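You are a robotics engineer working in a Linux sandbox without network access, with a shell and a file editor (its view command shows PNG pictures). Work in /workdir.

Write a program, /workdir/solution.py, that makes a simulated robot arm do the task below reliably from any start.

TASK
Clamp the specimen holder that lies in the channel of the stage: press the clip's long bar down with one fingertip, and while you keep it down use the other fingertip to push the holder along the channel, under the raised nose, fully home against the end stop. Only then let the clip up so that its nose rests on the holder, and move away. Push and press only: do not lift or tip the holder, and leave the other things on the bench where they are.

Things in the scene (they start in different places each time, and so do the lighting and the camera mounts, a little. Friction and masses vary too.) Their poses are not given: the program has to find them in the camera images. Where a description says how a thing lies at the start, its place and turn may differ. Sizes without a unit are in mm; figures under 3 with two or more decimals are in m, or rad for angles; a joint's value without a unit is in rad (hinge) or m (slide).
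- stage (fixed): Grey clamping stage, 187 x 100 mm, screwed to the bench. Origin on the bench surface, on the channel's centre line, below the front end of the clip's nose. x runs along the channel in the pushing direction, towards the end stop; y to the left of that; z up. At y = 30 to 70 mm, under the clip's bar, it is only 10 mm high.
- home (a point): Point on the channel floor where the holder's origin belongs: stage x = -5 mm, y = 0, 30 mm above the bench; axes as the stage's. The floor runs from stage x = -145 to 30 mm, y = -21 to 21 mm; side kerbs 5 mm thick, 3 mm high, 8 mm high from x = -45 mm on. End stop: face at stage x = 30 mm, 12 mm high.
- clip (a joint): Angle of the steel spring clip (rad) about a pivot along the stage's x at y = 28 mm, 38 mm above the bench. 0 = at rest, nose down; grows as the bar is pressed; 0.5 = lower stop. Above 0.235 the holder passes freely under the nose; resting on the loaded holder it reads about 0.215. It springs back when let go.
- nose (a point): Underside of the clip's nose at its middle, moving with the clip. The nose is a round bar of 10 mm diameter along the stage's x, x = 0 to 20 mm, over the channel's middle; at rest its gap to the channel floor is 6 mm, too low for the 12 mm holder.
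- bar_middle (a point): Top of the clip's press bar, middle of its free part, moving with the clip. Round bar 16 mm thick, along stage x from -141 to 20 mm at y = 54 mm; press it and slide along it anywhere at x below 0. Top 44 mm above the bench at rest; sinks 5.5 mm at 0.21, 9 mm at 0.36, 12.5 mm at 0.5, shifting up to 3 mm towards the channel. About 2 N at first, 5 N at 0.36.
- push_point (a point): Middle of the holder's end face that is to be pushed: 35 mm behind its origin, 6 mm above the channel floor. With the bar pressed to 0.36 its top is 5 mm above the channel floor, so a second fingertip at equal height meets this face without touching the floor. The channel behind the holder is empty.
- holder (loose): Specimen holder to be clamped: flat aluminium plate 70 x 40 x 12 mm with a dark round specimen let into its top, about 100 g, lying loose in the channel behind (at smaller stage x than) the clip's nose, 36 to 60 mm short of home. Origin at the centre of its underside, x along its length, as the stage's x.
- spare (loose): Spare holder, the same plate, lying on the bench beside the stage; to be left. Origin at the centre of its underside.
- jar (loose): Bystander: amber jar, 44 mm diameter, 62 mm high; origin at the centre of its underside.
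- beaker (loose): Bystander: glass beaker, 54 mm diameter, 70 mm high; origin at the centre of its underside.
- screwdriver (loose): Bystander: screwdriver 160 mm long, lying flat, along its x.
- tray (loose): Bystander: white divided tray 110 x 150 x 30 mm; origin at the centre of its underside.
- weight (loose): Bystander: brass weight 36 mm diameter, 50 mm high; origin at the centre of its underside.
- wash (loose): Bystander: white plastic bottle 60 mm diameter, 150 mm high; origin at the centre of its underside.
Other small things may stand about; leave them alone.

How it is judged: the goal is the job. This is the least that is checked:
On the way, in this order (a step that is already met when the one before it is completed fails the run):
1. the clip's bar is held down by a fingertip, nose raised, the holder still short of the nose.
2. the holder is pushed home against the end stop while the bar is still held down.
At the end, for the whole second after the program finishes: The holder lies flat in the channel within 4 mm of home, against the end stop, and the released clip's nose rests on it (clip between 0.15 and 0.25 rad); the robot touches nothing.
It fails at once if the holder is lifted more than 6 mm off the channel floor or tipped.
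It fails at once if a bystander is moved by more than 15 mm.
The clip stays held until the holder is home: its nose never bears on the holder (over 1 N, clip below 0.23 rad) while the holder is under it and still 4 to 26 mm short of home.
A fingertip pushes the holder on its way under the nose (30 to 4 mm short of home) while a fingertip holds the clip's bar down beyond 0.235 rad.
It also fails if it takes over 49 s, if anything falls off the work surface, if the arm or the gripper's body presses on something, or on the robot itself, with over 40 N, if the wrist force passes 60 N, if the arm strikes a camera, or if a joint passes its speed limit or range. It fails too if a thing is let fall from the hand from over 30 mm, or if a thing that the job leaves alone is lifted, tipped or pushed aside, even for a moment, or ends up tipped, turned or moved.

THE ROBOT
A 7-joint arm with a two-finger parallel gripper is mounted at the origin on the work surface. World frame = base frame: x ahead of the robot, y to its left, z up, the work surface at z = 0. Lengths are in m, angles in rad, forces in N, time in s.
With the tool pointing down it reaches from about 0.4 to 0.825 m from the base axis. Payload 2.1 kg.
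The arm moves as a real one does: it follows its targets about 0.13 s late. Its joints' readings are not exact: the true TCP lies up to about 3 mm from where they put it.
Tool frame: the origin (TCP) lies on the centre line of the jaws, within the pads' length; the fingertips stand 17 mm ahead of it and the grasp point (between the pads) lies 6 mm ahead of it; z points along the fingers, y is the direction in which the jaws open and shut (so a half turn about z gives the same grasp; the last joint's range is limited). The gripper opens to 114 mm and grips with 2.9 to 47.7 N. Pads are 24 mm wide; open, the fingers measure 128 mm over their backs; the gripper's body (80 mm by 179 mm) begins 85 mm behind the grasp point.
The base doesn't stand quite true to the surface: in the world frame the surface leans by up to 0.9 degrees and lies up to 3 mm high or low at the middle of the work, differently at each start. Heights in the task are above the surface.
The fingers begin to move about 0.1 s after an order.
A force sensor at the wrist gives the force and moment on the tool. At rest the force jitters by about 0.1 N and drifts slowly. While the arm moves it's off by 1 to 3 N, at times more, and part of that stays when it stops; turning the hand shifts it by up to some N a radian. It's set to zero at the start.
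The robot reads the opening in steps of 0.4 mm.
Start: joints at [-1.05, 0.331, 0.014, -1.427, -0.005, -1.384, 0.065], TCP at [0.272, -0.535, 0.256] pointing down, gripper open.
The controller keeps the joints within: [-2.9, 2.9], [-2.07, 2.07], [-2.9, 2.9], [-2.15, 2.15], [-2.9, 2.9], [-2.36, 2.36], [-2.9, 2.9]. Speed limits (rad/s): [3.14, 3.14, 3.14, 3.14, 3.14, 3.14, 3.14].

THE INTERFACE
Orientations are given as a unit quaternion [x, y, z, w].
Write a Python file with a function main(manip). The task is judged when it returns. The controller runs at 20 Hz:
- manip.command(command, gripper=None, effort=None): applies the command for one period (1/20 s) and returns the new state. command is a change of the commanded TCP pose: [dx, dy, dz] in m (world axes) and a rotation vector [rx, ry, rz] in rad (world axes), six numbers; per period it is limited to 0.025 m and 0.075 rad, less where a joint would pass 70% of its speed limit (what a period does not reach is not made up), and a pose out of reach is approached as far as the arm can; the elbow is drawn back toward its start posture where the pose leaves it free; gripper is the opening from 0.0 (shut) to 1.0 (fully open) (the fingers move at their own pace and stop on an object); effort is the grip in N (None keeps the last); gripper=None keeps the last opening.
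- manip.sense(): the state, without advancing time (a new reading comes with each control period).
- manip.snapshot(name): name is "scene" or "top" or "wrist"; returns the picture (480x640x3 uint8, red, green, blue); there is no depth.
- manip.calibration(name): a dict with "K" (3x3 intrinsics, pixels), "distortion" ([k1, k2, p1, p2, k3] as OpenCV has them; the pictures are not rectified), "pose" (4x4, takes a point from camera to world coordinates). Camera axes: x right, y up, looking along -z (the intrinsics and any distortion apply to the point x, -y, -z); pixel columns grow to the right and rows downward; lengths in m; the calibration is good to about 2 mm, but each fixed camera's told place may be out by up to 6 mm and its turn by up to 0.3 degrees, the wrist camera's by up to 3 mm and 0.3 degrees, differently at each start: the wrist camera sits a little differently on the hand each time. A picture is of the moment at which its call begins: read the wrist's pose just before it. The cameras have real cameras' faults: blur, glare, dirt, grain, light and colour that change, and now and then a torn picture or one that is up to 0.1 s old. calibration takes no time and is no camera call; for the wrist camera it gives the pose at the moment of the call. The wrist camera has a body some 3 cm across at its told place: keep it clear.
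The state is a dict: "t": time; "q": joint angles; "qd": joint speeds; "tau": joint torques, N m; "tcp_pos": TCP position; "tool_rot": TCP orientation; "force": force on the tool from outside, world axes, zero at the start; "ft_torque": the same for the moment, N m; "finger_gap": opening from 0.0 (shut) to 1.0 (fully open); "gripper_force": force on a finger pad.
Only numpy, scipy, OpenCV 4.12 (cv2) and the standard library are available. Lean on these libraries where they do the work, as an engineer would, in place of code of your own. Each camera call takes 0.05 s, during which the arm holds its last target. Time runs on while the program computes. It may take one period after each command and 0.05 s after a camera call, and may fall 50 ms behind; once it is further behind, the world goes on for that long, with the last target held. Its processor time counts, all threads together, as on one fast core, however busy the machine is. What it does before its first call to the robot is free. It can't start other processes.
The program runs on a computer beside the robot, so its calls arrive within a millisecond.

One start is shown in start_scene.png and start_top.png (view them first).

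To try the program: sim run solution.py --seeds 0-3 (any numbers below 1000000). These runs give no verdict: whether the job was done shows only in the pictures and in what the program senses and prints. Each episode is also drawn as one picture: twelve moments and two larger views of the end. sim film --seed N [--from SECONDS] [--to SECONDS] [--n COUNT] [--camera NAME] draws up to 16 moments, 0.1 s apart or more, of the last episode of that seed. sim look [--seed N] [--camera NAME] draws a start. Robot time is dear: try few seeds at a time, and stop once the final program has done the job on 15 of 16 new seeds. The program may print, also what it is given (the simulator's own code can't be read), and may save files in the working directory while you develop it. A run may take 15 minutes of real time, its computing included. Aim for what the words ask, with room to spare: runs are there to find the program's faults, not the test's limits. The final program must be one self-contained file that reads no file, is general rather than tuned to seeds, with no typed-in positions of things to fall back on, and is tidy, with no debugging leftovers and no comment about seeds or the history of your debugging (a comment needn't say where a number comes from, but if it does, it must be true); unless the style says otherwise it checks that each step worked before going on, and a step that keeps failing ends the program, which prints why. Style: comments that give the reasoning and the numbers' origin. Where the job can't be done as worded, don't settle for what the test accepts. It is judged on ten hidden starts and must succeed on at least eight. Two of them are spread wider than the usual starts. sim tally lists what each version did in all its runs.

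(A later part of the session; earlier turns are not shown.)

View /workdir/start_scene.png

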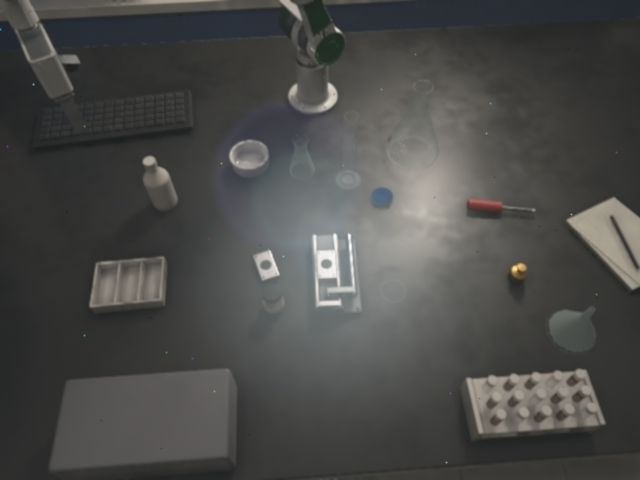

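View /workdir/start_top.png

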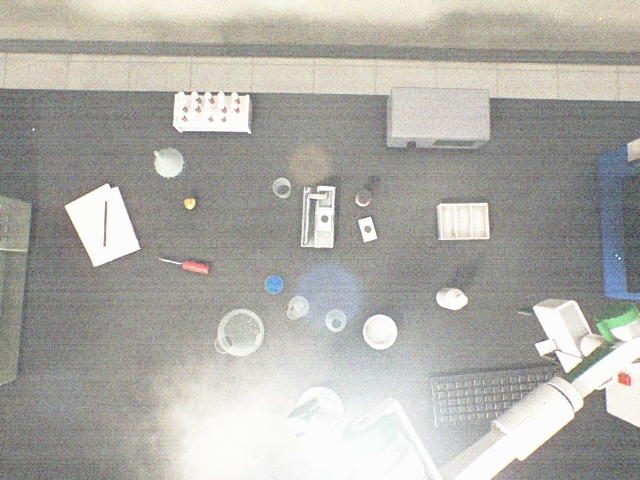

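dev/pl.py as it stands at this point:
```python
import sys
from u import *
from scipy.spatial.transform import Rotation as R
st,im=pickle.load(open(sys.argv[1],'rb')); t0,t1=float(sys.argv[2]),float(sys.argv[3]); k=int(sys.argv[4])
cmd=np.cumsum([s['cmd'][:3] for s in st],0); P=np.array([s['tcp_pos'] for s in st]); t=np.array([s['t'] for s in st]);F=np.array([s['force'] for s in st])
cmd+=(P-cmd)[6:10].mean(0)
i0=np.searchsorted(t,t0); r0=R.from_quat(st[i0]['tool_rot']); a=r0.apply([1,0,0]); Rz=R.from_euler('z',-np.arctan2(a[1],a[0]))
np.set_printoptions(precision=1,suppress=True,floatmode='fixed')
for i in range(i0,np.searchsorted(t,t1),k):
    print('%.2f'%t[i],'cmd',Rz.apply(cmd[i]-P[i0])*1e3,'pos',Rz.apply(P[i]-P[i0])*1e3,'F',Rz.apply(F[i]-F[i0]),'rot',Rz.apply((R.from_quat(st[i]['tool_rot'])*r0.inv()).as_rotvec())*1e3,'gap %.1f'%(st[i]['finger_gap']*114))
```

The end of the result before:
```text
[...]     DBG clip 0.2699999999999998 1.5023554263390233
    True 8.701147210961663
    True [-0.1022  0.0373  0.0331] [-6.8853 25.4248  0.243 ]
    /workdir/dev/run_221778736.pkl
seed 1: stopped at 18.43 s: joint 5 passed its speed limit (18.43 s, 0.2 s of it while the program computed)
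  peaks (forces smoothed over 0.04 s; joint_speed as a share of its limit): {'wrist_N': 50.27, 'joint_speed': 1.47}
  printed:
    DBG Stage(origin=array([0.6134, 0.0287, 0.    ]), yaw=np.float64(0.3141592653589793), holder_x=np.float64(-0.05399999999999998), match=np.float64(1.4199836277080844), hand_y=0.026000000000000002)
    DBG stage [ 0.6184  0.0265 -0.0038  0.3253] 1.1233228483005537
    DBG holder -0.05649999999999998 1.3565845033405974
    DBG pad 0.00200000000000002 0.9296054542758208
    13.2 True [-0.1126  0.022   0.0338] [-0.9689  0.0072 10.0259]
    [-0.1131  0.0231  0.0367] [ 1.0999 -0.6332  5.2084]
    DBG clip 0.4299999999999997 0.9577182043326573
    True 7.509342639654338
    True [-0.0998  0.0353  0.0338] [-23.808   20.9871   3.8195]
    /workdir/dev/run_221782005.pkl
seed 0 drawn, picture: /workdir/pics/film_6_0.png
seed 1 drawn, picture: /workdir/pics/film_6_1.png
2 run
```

```bash
cd /workdir/dev; python3 pl.py run_221778736.pkl 11.8 18 1; python3 pl.py run_221782005.pkl 12.8 19 2
```

```text
11.82 cmd [ 0.6  5.1 -3.8] pos [0.0 0.0 0.0] F [0.0 0.0 0.0] rot [0.0 0.0 0.0] gap 44.9
11.88 cmd [ 0.5  5.2 -4.2] pos [-0.0 -0.1 -0.4] F [ 0.1 -0.3 -0.3] rot [-0.2 -0.2 -0.1] gap 44.9
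11.93 cmd [ 0.4  5.4 -4.6] pos [-0.0 -0.1 -0.7] F [ 0.6 -0.3  0.2] rot [-0.4 -0.3 -0.2] gap 44.9
11.97 cmd [ 0.3  5.6 -5.0] pos [-0.0 -0.2 -1.0] F [ 0.6 -0.4  0.1] rot [-0.6 -0.5 -0.2] gap 44.9
12.03 cmd [ 0.2  5.7 -5.4] pos [-0.0 -0.3 -1.4] F [ 0.4 -0.8  0.1] rot [-0.9 -0.6 -0.3] gap 44.9
12.07 cmd [ 0.1  5.9 -5.8] pos [-0.0 -0.3 -1.7] F [ 0.4 -0.4  0.4] rot [-1.1 -0.8 -0.3] gap 44.9
12.12 cmd [ 0.0  6.2 -6.2] pos [-0.0 -0.4 -2.0] F [ 0.7 -0.8  0.8] rot [-1.4 -0.9 -0.4] gap 44.9
12.18 cmd [-0.1  6.4 -6.6] pos [-0.1 -0.4 -2.3] F [ 0.5 -1.0  0.7] rot [-1.7 -0.9 -1.4] gap 44.9
12.22 cmd [-0.1  6.6 -7.0] pos [-0.1 -0.4 -2.5] F [ 0.1 -0.7  2.4] rot [-1.9 -0.8 -3.0] gap 44.9
12.28 cmd [-0.2  6.8 -7.4] pos [-0.1 -0.5 -2.5] F [ 0.2 -0.9  3.6] rot [-2.2 -0.8 -3.2] gap 44.9
12.32 cmd [-0.3  7.1 -7.8] pos [-0.1 -0.4 -2.6] F [ 0.0 -0.8  4.8] rot [-2.3 -0.8 -3.4] gap 44.9
12.38 cmd [-0.4  7.3 -7.4] pos [-0.1 -0.5 -2.6] F [-0.0 -0.8  5.7] rot [-2.3 -0.7 -3.7] gap 44.9
12.43 cmd [-0.5  7.5 -7.0] pos [-0.1 -0.5 -2.6] F [ 0.1 -0.7  5.5] rot [-2.4 -0.8 -3.5] gap 44.9
12.47 cmd [-0.5  7.8 -6.6] pos [-0.1 -0.5 -2.6] F [-0.0 -0.8  5.8] rot [-2.3 -0.9 -3.9] gap 44.9
12.53 cmd [-0.6  8.0 -6.2] pos [-0.2 -0.4 -2.7] F [ 0.1 -0.1  4.6] rot [-2.2 -1.0 -4.8] gap 44.9
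12.57 cmd [-0.7  8.2 -5.8] pos [-0.3 -0.5 -2.7] F [ 0.4 -0.4  4.1] rot [ -2.3  -0.6 -11.8] gap 44.9
12.62 cmd [-0.7  8.5 -5.4] pos [-0.4 -0.5 -2.6] F [ 0.3 -0.7  4.1] rot [ -2.2  -0.6 -12.5] gap 44.9
12.68 cmd [-0.8  8.7 -5.0] pos [-0.3 -0.5 -2.6] F [ 0.4 -1.0  4.0] rot [ -2.4  -0.7 -12.6] gap 44.9
12.72 cmd [-0.8  8.9 -4.6] pos [-0.3 -0.4 -2.6] F [ 0.5 -1.1  4.1] rot [ -2.7  -0.9 -12.5] gap 44.9
12.78 cmd [-0.9  9.2 -4.2] pos [-0.4 -0.5 -2.6] F [ 0.5 -1.2  3.7] rot [ -3.0  -1.0 -12.7] gap 44.9
12.82 cmd [-0.9  9.4 -3.8] pos [-0.4 -0.4 -2.6] F [ 0.7 -1.1  3.5] rot [ -3.3  -1.2 -12.6] gap 44.9
12.88 cmd [-0.9  9.6 -3.4] pos [-0.4 -0.4 -2.6] F [ 0.5 -1.1  3.4] rot [ -3.8  -1.4 -12.3] gap 44.9
12.93 cmd [-1.0  9.9 -3.0] pos [-0.4 -0.4 -2.6] F [ 0.7 -1.4  3.2] rot [ -4.4  -1.6 -11.9] gap 44.9
12.97 cmd [-1.0 10.1 -2.6] pos [-0.4 -0.4 -2.5] F [ 1.3 -1.2  2.9] rot [ -5.1  -1.7 -11.6] gap 44.9
13.03 cmd [-1.1 10.3 -2.2] pos [-0.4 -0.4 -2.5] F [ 1.7 -1.3  2.4] rot [ -5.8  -2.0 -11.1] gap 44.9
13.07 cmd [-1.1 10.5 -1.8] pos [-0.4 -0.4 -2.4] F [ 2.1 -0.8  1.5] rot [ -6.6  -2.0 -10.6] gap 44.9
13.12 cmd [-1.2 10.8 -1.4] pos [-0.4 -0.3 -2.3] F [ 2.1 -1.0  1.2] rot [ -7.4  -2.0 -10.1] gap 44.9
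13.18 cmd [-1.2 11.0 -1.0] pos [-0.4 -0.2 -2.1] F [ 2.1 -0.9  0.9] rot [-7.8 -1.9 -9.6] gap 44.9
13.22 cmd [-1.2 11.2 -0.6] pos [-0.5 -0.0 -1.8] F [ 2.0 -1.4  0.8] rot [-8.0 -1.7 -9.5] gap 44.9
13.28 cmd [-1.3 11.4 -0.2] pos [-0.6  0.1 -1.5] F [ 1.5 -1.1 -0.1] rot [ -8.2  -1.6 -10.0] gap 44.9
13.32 cmd [-1.3 11.6  0.2] pos [-0.8  0.4 -1.2] F [ 2.5 -1.6  0.0] rot [ -8.2  -1.2 -11.0] gap 44.9
13.38 cmd [-1.2 11.7  0.6] pos [-0.9  0.5 -0.9] F [ 1.6 -0.9  0.0] rot [-8.3 -1.0 -9.8] gap 44.9
13.43 cmd [-1.2 11.8  1.0] pos [-0.9  0.7 -0.6] F [ 1.7 -0.6  0.2] rot [-8.3 -0.9 -9.5] gap 44.9
13.47 cmd [-1.2 11.9  1.4] pos [-1.0  0.8 -0.3] F [ 1.7 -1.0 -0.4] rot [ -8.2  -0.7 -10.0] gap 44.9
13.53 cmd [-1.2 11.9  1.4] pos [-1.2  1.0  0.0] F [ 2.3 -0.9  0.1] rot [-8.0 -0.3 -9.5] gap 44.9
13.57 cmd [-1.2 11.9  1.4] pos [-1.3  1.2  0.5] F [ 2.0 -1.6  0.1] rot [-8.1  0.2 -8.0] gap 44.9
13.62 cmd [-1.2 11.9  1.4] pos [-1.4  1.3  0.7] F [ 1.9 -1.5 -0.9] rot [-8.1  0.4 -9.2] gap 44.9
13.68 cmd [-1.2 11.9  1.4] pos [-1.5  1.5  0.8] F [ 2.5 -1.6 -0.9] rot [-7.8  0.6 -9.0] gap 44.9
13.72 cmd [-1.2 11.9  1.4] pos [-1.5  1.6  1.1] F [ 2.1 -2.0 -1.0] rot [-7.6  0.7 -8.3] gap 44.9
13.78 cmd [-1.2 11.9  1.4] pos [-1.6  1.8  1.5] F [ 2.9 -2.3 -0.7] rot [-6.9  0.9 -7.8] gap 44.9
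13.82 cmd [-1.2 11.9  1.4] pos [-1.7  1.9  1.9] F [ 2.0 -2.3 -1.5] rot [-5.9  1.1 -6.5] gap 44.9
13.88 cmd [-1.2 11.9  1.4] pos [-1.8  2.1  2.3] F [ 1.7 -2.0 -1.2] rot [-5.4  1.3 -7.2] gap 44.9
13.93 cmd [-1.2 11.9  1.4] pos [-2.0  2.3  2.7] F [ 2.1 -2.4 -1.5] rot [-5.0  1.5 -7.5] gap 44.9
14.12 cmd [-0.2 11.7  1.0] pos [-2.8  3.8  3.4] F [ 1.3 -1.8 -1.9] rot [-3.2  2.8 -5.4] gap 44.9
14.18 cmd [ 0.8 11.3  0.6] pos [-3.2  5.2  3.4] F [ 0.5 -1.8 -2.2] rot [-2.1  3.9 -3.0] gap 44.9
14.22 cmd [ 1.8 10.7  0.1] pos [-3.5  7.5  3.5] F [ 0.7 -1.3 -3.4] rot [0.0 4.9 0.5] gap 44.9
14.28 cmd [ 2.8  9.7 -0.3] pos [-4.0 12.9  3.3] F [-0.3  2.0 -5.9] rot [9.9 6.2 3.2] gap 44.9
14.32 cmd [ 3.8  7.9 -0.8] pos [-4.1 15.4  2.8] F [-1.0  3.2 -5.8] rot [10.2  6.7 12.6] gap 44.9
14.38 cmd [ 4.8  5.7 -1.1] pos [-2.6 13.8  2.5] F [ 0.6 -0.7 -5.0] rot [ 7.8  5.6 14.1] gap 44.9
14.43 cmd [ 5.8  3.8 -1.4] pos [-2.0 12.5  2.1] F [-0.8  2.0 -4.3] rot [8.4 7.4 9.6] gap 44.9
14.47 cmd [ 6.8  2.1 -1.7] pos [-1.9 12.3  1.8] F [-1.4  5.0 -3.8] rot [ 9.7  9.8 14.7] gap 44.9
14.53 cmd [ 7.8  0.3 -1.9] pos [-1.8 12.2  1.3] F [-3.2  7.7 -3.5] rot [11.9 12.4 13.7] gap 44.9
14.57 cmd [ 8.8 -1.4 -2.0] pos [-1.7 12.0  0.6] F [-4.2  8.4 -3.9] rot [13.7 14.2 15.0] gap 45.3
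14.62 cmd [ 9.8 -3.0 -2.0] pos [-1.6 12.0  0.0] F [-5.0  9.2 -4.4] rot [15.3 15.9 16.6] gap 45.3
14.68 cmd [10.8 -4.7 -2.0] pos [-1.5 11.8 -0.5] F [-5.7 10.8 -4.5] rot [16.8 17.6 17.9] gap 45.3
14.72 cmd [11.8 -6.4 -1.8] pos [-1.5 11.8 -0.9] F [-6.6 11.3 -4.4] rot [18.3 19.5 19.3] gap 45.3
14.78 cmd [12.8 -8.0 -1.6] pos [-1.4 11.7 -1.2] F [-7.1 12.6 -4.2] rot [19.7 21.3 20.7] gap 45.3
14.82 cmd [13.8 -9.7 -1.4] pos [-1.3 11.6 -1.4] F [-8.4 13.5 -4.5] rot [21.2 23.1 22.1] gap 45.3
14.88 cmd [ 14.9 -11.3  -1.1] pos [-1.3 11.5 -1.6] F [-8.7 14.2 -5.0] rot [22.7 25.1 23.5] gap 45.3
14.93 cmd [ 15.9 -12.9  -0.8] pos [-1.2 11.5 -1.7] F [-9.4 15.1 -5.1] rot [24.2 26.9 24.9] gap 45.3
14.97 cmd [ 16.9 -14.5  -0.5] pos [-1.1 11.4 -1.8] F [-10.6  16.5  -5.0] rot [25.7 28.8 26.2] gap 45.3
15.03 cmd [ 17.9 -16.2  -0.1] pos [-1.0 11.3 -1.8] F [-11.3  17.1  -5.2] rot [27.2 30.6 27.6] gap 45.3
15.07 cmd [ 18.9 -17.8   0.2] pos [-1.0 11.3 -1.8] F [-12.2  18.2  -4.8] rot [28.7 32.5 29.0] gap 45.3
15.12 cmd [ 19.9 -19.4   0.5] pos [-0.9 11.2 -1.8] F [-13.2  19.1  -5.0] rot [30.2 34.4 30.3] gap 45.3
15.18 cmd [ 20.9 -21.0   0.9] pos [-0.8 11.2 -1.8] F [-13.9  20.0  -5.0] rot [31.7 36.3 31.7] gap 45.3
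15.22 cmd [ 21.4 -22.6   1.2] pos [-0.7 11.1 -1.8] F [-14.4  21.0  -5.0] rot [33.2 38.2 33.1] gap 45.3
15.28 cmd [ 20.6 -24.1   1.5] pos [-0.7 11.1 -1.8] F [-14.8  21.8  -5.3] rot [34.8 39.6 34.3] gap 45.3
15.32 cmd [ 19.9 -25.7   1.9] pos [-0.6 11.0 -1.7] F [-15.1  22.7  -5.3] rot [36.4 40.1 35.2] gap 45.3
15.38 cmd [ 19.1 -27.3   2.2] pos [-0.6 11.0 -1.8] F [-14.7  23.4  -5.4] rot [37.8 40.3 36.3] gap 45.3
15.43 cmd [ 18.4 -28.9   2.5] pos [-0.6 10.9 -1.8] F [-14.8  24.4  -5.3] rot [39.1 40.6 37.2] gap 45.3
15.47 cmd [ 17.6 -30.5   2.8] pos [-0.5 10.9 -1.6] F [-15.3  25.1  -5.6] rot [40.7 40.5 38.2] gap 45.3
15.53 cmd [ 16.9 -32.0   3.1] pos [-0.6 10.8 -1.1] F [-14.7  26.0  -5.6] rot [42.4 39.4 38.8] gap 45.3
15.57 cmd [ 16.1 -33.6   3.4] pos [-0.6 10.8 -0.4] F [-13.7  26.8  -4.8] rot [44.1 37.9 39.4] gap 45.3
15.62 cmd [ 15.4 -35.2   3.5] pos [-0.6 10.7  0.2] F [-12.5  28.8  -4.5] rot [46.0 36.1 40.1] gap 45.3
15.68 cmd [ 14.6 -36.8   3.5] pos [-0.6 10.6  0.8] F [-12.1  29.6  -4.4] rot [47.9 34.2 40.7] gap 45.3
15.72 cmd [ 13.9 -38.3   3.5] pos [-0.7 10.6  1.3] F [-11.7  30.8  -5.4] rot [49.7 32.2 41.4] gap 45.3
15.78 cmd [ 13.1 -39.9   3.3] pos [-0.7 10.5  1.3] F [-11.0  32.0  -6.5] rot [51.5 30.2 41.7] gap 45.3
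15.82 cmd [ 12.4 -41.4   3.2] pos [-0.7 10.4  1.3] F [-10.2  32.9  -7.2] rot [53.3 28.2 42.2] gap 45.3
15.88 cmd [ 11.6 -43.0   3.0] pos [-0.8 10.3  1.3] F [-9.3 34.0 -7.7] rot [55.1 26.3 42.5] gap 45.3
15.93 cmd [ 10.9 -44.5   2.9] pos [-0.9 10.3  1.3] F [-9.2 35.2 -8.1] rot [56.9 24.5 41.2] gap 45.3
15.97 cmd [ 10.1 -46.0   2.8] pos [-0.9 10.2  1.2] F [-9.6 36.1 -7.5] rot [58.7 22.3 41.3] gap 45.3
16.02 cmd [  9.4 -47.5   2.7] pos [-0.9 10.1  1.2] F [-9.3 36.4 -7.1] rot [60.6 20.0 40.7] gap 45.3
16.07 cmd [  8.6 -49.0   2.5] pos [-1.0 10.0  1.1] F [-8.7 37.7 -7.2] rot [62.3 18.0 38.9] gap 45.3
16.12 cmd [  7.9 -50.6   2.4] pos [-1.0 10.0  1.2] F [-7.9 38.9 -8.3] rot [64.0 16.1 38.5] gap 45.3
16.18 cmd [  7.1 -52.0   2.3] pos [-1.1  9.9  1.2] F [-7.2 39.8 -8.8] rot [65.7 14.2 38.8] gap 45.3
16.23 cmd [  6.4 -53.5   2.2] pos [-1.1  9.8  1.2] F [-6.1 41.0 -9.6] rot [67.3 12.4 39.2] gap 45.3
16.27 cmd [  5.6 -55.0   2.1] pos [-1.2  9.7  1.1] F [ -5.3  41.9 -10.0] rot [69.0 10.5 39.6] gap 45.7
16.32 cmd [  4.9 -56.5   2.0] pos [-1.2  9.6  1.2] F [ -4.5  43.1 -10.5] rot [70.6  8.7 40.0] gap 45.7
16.38 cmd [  4.1 -58.0   1.9] pos [-1.2  9.6  1.2] F [ -3.7  43.1 -11.4] rot [72.7  6.9 39.8] gap 45.7
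16.43 cmd [  3.4 -59.4   1.7] pos [-1.3  9.5  1.2] F [ -2.5  43.6 -12.1] rot [75.5  5.3 38.6] gap 45.7
16.48 cmd [  2.6 -60.9   1.6] pos [-1.4  9.4  1.1] F [ -1.1  44.7 -12.9] rot [78.3  3.8 37.3] gap 45.7
16.52 cmd [  1.9 -62.4   1.5] pos [-1.5  9.4  1.1] F [  0.1  45.3 -13.5] rot [81.4  2.3 35.9] gap 45.7
16.57 cmd [  1.1 -63.8   1.4] pos [-1.5  9.3  1.1] F [  1.2  45.4 -14.5] rot [84.4  0.8 34.3] gap 45.7
16.62 cmd [  0.4 -65.3   1.3] pos [-1.6  9.2  1.0] F [  2.4  46.0 -15.5] rot [87.5 -0.6 32.6] gap 45.7
16.68 cmd [ -0.4 -66.7   1.2] pos [-1.7  9.2  1.0] F [  3.4  46.6 -15.8] rot [90.6 -2.1 31.0] gap 45.7
16.73 cmd [ -1.1 -68.2   1.1] pos [-1.8  9.1  1.0] F [  4.6  47.2 -17.1] rot [93.8 -3.5 29.2] gap 45.7
16.77 cmd [ -1.9 -69.6   1.0] pos [-1.9  9.1  0.9] F [  5.7  47.2 -17.7] rot [96.9 -4.9 27.5] gap 45.7
16.82 cmd [ -2.6 -71.1   0.9] pos [-1.9  9.0  0.9] F [  7.4  47.9 -18.4] rot [100.1  -6.3  25.6] gap 45.7
16.88 cmd [ -3.4 -72.5   0.8] pos [-2.0  8.9  0.9] F [  8.7  48.1 -19.3] rot [103.3  -7.7  23.8] gap 45.7
16.93 cmd [ -4.1 -73.9   0.8] pos [-2.1  8.8  0.8] F [ 10.1  48.4 -20.5] rot [106.5  -9.1  22.0] gap 45.7
16.98 cmd [ -4.9 -75.4   0.7] pos [-2.2  8.8  0.8] F [ 10.8  48.7 -21.4] rot [109.7 -10.5  20.0] gap 45.7
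17.02 cmd [ -5.6 -76.8   0.6] pos [-2.3  8.7  0.8] F [ 12.0  49.2 -21.9] rot [112.9 -11.8  18.2] gap 45.7
17.07 cmd [ -6.4 -78.2   0.5] pos [-2.3  8.6  0.8] F [ 13.3  49.8 -23.6] rot [116.0 -12.9  16.5] gap 45.7
17.12 cmd [ -7.1 -79.7   0.5] pos [-2.4  8.6  0.9] F [ 13.4  50.3 -24.7] rot [119.0 -13.8  15.0] gap 45.7
17.18 cmd [ -7.9 -81.1   0.4] pos [-2.5  8.5  0.8] F [ 14.5  50.6 -26.3] rot [122.2 -14.9  13.1] gap 45.7
17.23 cmd [ -8.6 -82.5   0.3] pos [-2.5  8.4  0.8] F [ 15.6  50.7 -27.9] rot [125.2 -15.9  11.4] gap 45.7
17.27 cmd [ -9.4 -84.0   0.2] pos [-2.7  8.3  0.8] F [ 15.8  50.9 -27.1] rot [128.2 -16.6   9.9] gap 45.7
17.32 cmd [-10.1 -85.4   0.1] pos [-3.0  8.1  1.3] F [ 14.8  50.6 -25.3] rot [130.9 -16.7   8.8] gap 45.7
17.38 cmd [-10.9 -86.8  -0.0] pos [-3.7  7.3  2.3] F [ 12.6  48.8 -16.9] rot [132.7 -16.1   8.9] gap 45.7
17.43 cmd [-10.9 -86.8  -0.0] pos [-5.6 -1.5  4.9] F [-1.7 41.1  3.6] rot [112.0 -10.6  23.9] gap 45.3
12.80 cmd [ 0.9  1.6 -2.1] pos [0.0 0.0 0.0] F [0.0 0.0 0.0] rot [0.0 0.0 0.0] gap 44.9
12.90 cmd [ 0.7  2.0 -2.9] pos [ 0.1 -0.3 -0.5] F [ 0.8 -0.6 -0.7] rot [-1.0 -1.0 -1.2] gap 44.9
13.00 cmd [ 0.5  2.6 -3.7] pos [ 0.1 -0.4 -1.1] F [ 0.2 -1.5  1.1] rot [-1.8 -1.7 -2.1] gap 44.9
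13.10 cmd [ 0.2  3.2 -4.5] pos [ 0.0 -0.5 -1.7] F [ 0.4 -1.3  2.0] rot [-2.6 -2.3 -3.5] gap 44.9
13.20 cmd [ 0.0  3.8 -5.3] pos [ 0.1 -0.5 -1.8] F [-0.3 -1.7  4.8] rot [-3.2 -3.1 -0.6] gap 44.9
13.30 cmd [-0.3  4.4 -4.5] pos [ 0.1 -0.5 -1.9] F [-0.3 -1.6  6.7] rot [-3.9 -3.5 -0.8] gap 44.9
13.40 cmd [-0.5  5.0 -3.7] pos [ 0.1 -0.5 -1.9] F [-0.1 -1.9  6.9] rot [-4.0 -3.7 -2.1] gap 44.9
13.50 cmd [-0.8  5.6 -2.9] pos [ 0.0 -0.5 -1.8] F [ 0.1 -1.9  6.3] rot [-4.2 -3.9 -3.1] gap 44.9
13.60 cmd [-1.0  6.2 -2.1] pos [-0.2 -0.5 -1.7] F [ 0.4 -2.3  3.7] rot [ -4.2  -4.5 -11.8] gap 44.9
13.70 cmd [-1.1  6.8 -1.3] pos [-0.3 -0.4 -1.6] F [ 0.3 -2.8  1.5] rot [ -5.3  -5.7 -11.7] gap 44.9
13.80 cmd [-1.3  7.4 -0.5] pos [-0.2 -0.3 -1.3] F [ 0.6 -3.1  0.7] rot [ -6.6  -6.6 -11.2] gap 44.9
13.90 cmd [-1.5  7.9  0.3] pos [-0.3 -0.1 -0.5] F [ 1.0 -2.8  0.4] rot [ -7.7  -6.8 -11.4] gap 44.9
14.00 cmd [-1.6  8.4  1.1] pos [-0.3  0.4  0.2] F [ 1.0 -2.8  0.6] rot [ -8.0  -7.0 -11.6] gap 44.9
14.10 cmd [-1.6  8.4  1.1] pos [-0.4  0.7  0.8] F [ 0.7 -2.3  1.0] rot [ -8.2  -7.1 -11.0] gap 44.9
14.20 cmd [-1.6  8.4  1.1] pos [-0.4  0.7  1.0] F [ 1.6 -3.0  0.1] rot [ -8.7  -7.2 -11.0] gap 44.9
14.30 cmd [-1.6  8.4  1.1] pos [-0.4  0.7  1.1] F [ 1.5 -3.0 -0.0] rot [ -8.7  -7.3 -11.2] gap 44.9
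14.40 cmd [-1.6  8.4  1.1] pos [-0.4  0.7  1.1] F [ 1.5 -2.9 -0.0] rot [ -8.7  -7.4 -11.4] gap 44.9
14.65 cmd [-0.6  8.5  1.1] pos [-0.4  0.7  1.1] F [ 1.6 -3.1 -0.1] rot [ -8.8  -7.6 -11.7] gap 44.9
14.75 cmd [1.4 8.8 1.1] pos [-0.4  0.8  1.2] F [ 2.0 -3.3 -0.3] rot [ -9.3  -7.3 -10.8] gap 44.9
14.85 cmd [3.4 9.0 1.1] pos [-0.4  1.0  1.7] F [ 1.5 -3.3  0.1] rot [-9.4 -4.5 -9.3] gap 44.9
14.95 cmd [5.4 9.2 0.9] pos [-0.4  1.2  1.9] F [ 0.3 -3.5 -0.7] rot [ -7.0  -0.7 -11.4] gap 44.9
15.05 cmd [7.4 9.3 0.7] pos [-0.1  1.4  1.7] F [-0.3 -4.9 -0.1] rot [-6.2  3.8 -4.7] gap 44.9
15.15 cmd [9.4 9.1 0.6] pos [0.6 4.0 1.3] F [-1.1 -4.2 -0.8] rot [-2.3  9.5 -0.7] gap 44.9
15.25 cmd [11.4  8.2  0.6] pos [2.7 6.9 0.4] F [-1.9 -2.3 -2.0] rot [ 1.2 10.6 -0.1] gap 44.9
15.35 cmd [13.4  6.3  0.9] pos [ 7.7 12.5 -0.2] F [-1.3 -3.4 -4.0] rot [ 9.4  6.5 -5.0] gap 44.9
15.45 cmd [15.4  2.5  1.4] pos [12.7 13.5  0.0] F [ 0.4 -2.4 -6.0] rot [8.5 1.6 4.8] gap 44.9
15.55 cmd [17.4 -1.1  1.7] pos [12.7 13.2 -0.1] F [-1.1  5.1 -5.8] rot [13.6  8.0  3.7] gap 44.9
15.65 cmd [19.4 -4.7  2.1] pos [12.9 12.9 -0.4] F [-3.6  9.3 -4.5] rot [18.6 13.5  6.8] gap 45.3
15.75 cmd [21.4 -8.2  2.7] pos [13.1 12.8 -1.0] F [-4.9 12.5 -5.0] rot [23.3 18.6 14.8] gap 45.3
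15.85 cmd [ 23.4 -11.7   3.3] pos [13.3 12.6 -1.6] F [-6.9 14.6 -4.5] rot [28.1 24.2 16.8] gap 45.3
15.95 cmd [ 25.4 -15.2   4.2] pos [13.4 12.4 -2.0] F [-8.6 16.9 -4.7] rot [33.0 29.7 18.7] gap 45.3
16.05 cmd [ 27.4 -18.6   5.2] pos [13.5 12.2 -2.2] F [-11.0  19.8  -3.5] rot [37.9 35.5 20.2] gap 45.3
16.15 cmd [ 29.4 -22.0   6.2] pos [13.7 12.1 -2.0] F [-13.0  22.5  -2.3] rot [42.9 41.2 21.2] gap 45.3
16.25 cmd [ 30.9 -25.4   7.2] pos [13.8 12.0 -1.8] F [-15.2  25.5  -1.4] rot [48.0 46.8 22.2] gap 45.3
16.35 cmd [ 29.4 -28.8   8.1] pos [13.9 11.8 -1.7] F [-16.3  27.8  -1.1] rot [52.8 50.4 23.2] gap 45.3
16.45 cmd [ 27.9 -32.2   8.9] pos [13.9 11.7 -1.5] F [-14.9  30.1  -2.7] rot [56.9 50.0 25.4] gap 45.3
16.55 cmd [ 26.4 -35.5   9.7] pos [13.9 11.6 -1.4] F [-14.0  32.6  -3.3] rot [60.8 49.2 26.4] gap 45.3
16.65 cmd [ 24.9 -38.8  10.5] pos [13.9 11.4 -1.4] F [-12.8  35.0  -3.4] rot [64.5 48.5 26.1] gap 45.3
16.75 cmd [ 23.4 -42.2  11.2] pos [13.8 11.3 -1.3] F [-12.1  37.6  -3.5] rot [68.2 47.9 26.0] gap 45.3
16.85 cmd [ 21.9 -45.4  12.0] pos [13.8 11.2 -1.3] F [-10.9  39.9  -4.3] rot [71.8 47.1 26.4] gap 45.3
16.95 cmd [ 20.4 -48.7  12.7] pos [13.8 11.1 -1.2] F [-9.8 42.1 -6.1] rot [75.5 45.8 27.1] gap 45.3
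17.05 cmd [ 18.9 -52.0  13.4] pos [13.7 11.0 -1.1] F [-8.3 44.4 -8.4] rot [79.1 44.4 27.9] gap 45.3
17.15 cmd [ 17.4 -55.2  14.1] pos [13.7 10.9 -1.0] F [ -6.9  45.7 -10.4] rot [84.0 42.3 27.7] gap 45.3
17.25 cmd [ 15.9 -58.5  14.8] pos [13.6 10.7 -0.9] F [ -6.2  46.3 -12.4] rot [90.4 39.5 26.8] gap 45.3
17.35 cmd [ 14.4 -61.7  15.4] pos [13.6 10.6 -0.8] F [ -5.1  46.9 -14.5] rot [96.9 36.5 25.9] gap 45.3
17.45 cmd [ 12.9 -65.0  15.9] pos [13.6 10.5 -0.5] F [ -3.6  46.0 -13.5] rot [104.1  33.2  22.8] gap 45.3
17.55 cmd [ 11.4 -68.2  16.4] pos [13.6 10.3 -0.3] F [ -2.5  45.8 -16.7] rot [112.8  29.7  20.3] gap 45.3
17.65 cmd [  9.9 -71.4  16.8] pos [13.6 10.1 -0.0] F [ -2.3  45.5 -17.4] rot [121.2  26.0  18.8] gap 45.3
17.75 cmd [  8.4 -74.6  17.1] pos [13.6  9.9  0.2] F [ -1.2  46.1 -17.8] rot [129.3  22.5  17.1] gap 45.3
17.85 cmd [  6.9 -77.8  17.4] pos [13.6  9.7  0.4] F [ -0.1  46.4 -18.6] rot [137.1  19.0  14.9] gap 45.3
17.95 cmd [  5.4 -81.0  17.5] pos [13.5  9.5  0.6] F [ -0.1  46.9 -19.0] rot [144.6  15.8  11.8] gap 45.3
18.05 cmd [  3.9 -84.1  17.7] pos [13.5  9.2  0.8] F [  0.5  46.7 -15.9] rot [152.0  12.6   7.5] gap 45.3
18.15 cmd [  2.4 -87.1  17.7] pos [13.3  8.7  1.1] F [  0.2  45.7 -20.9] rot [159.2   9.9  -0.2] gap 45.3
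18.25 cmd [  0.9 -90.1  17.7] pos [13.2  8.4  1.3] F [  0.8  46.1 -18.9] rot [167.8   6.2  -4.9] gap 45.7
18.35 cmd [ -0.6 -93.0  17.6] pos [13.0  7.7  1.7] F [  0.5  45.3 -14.9] rot [175.3   3.2 -13.0] gap 45.7
```

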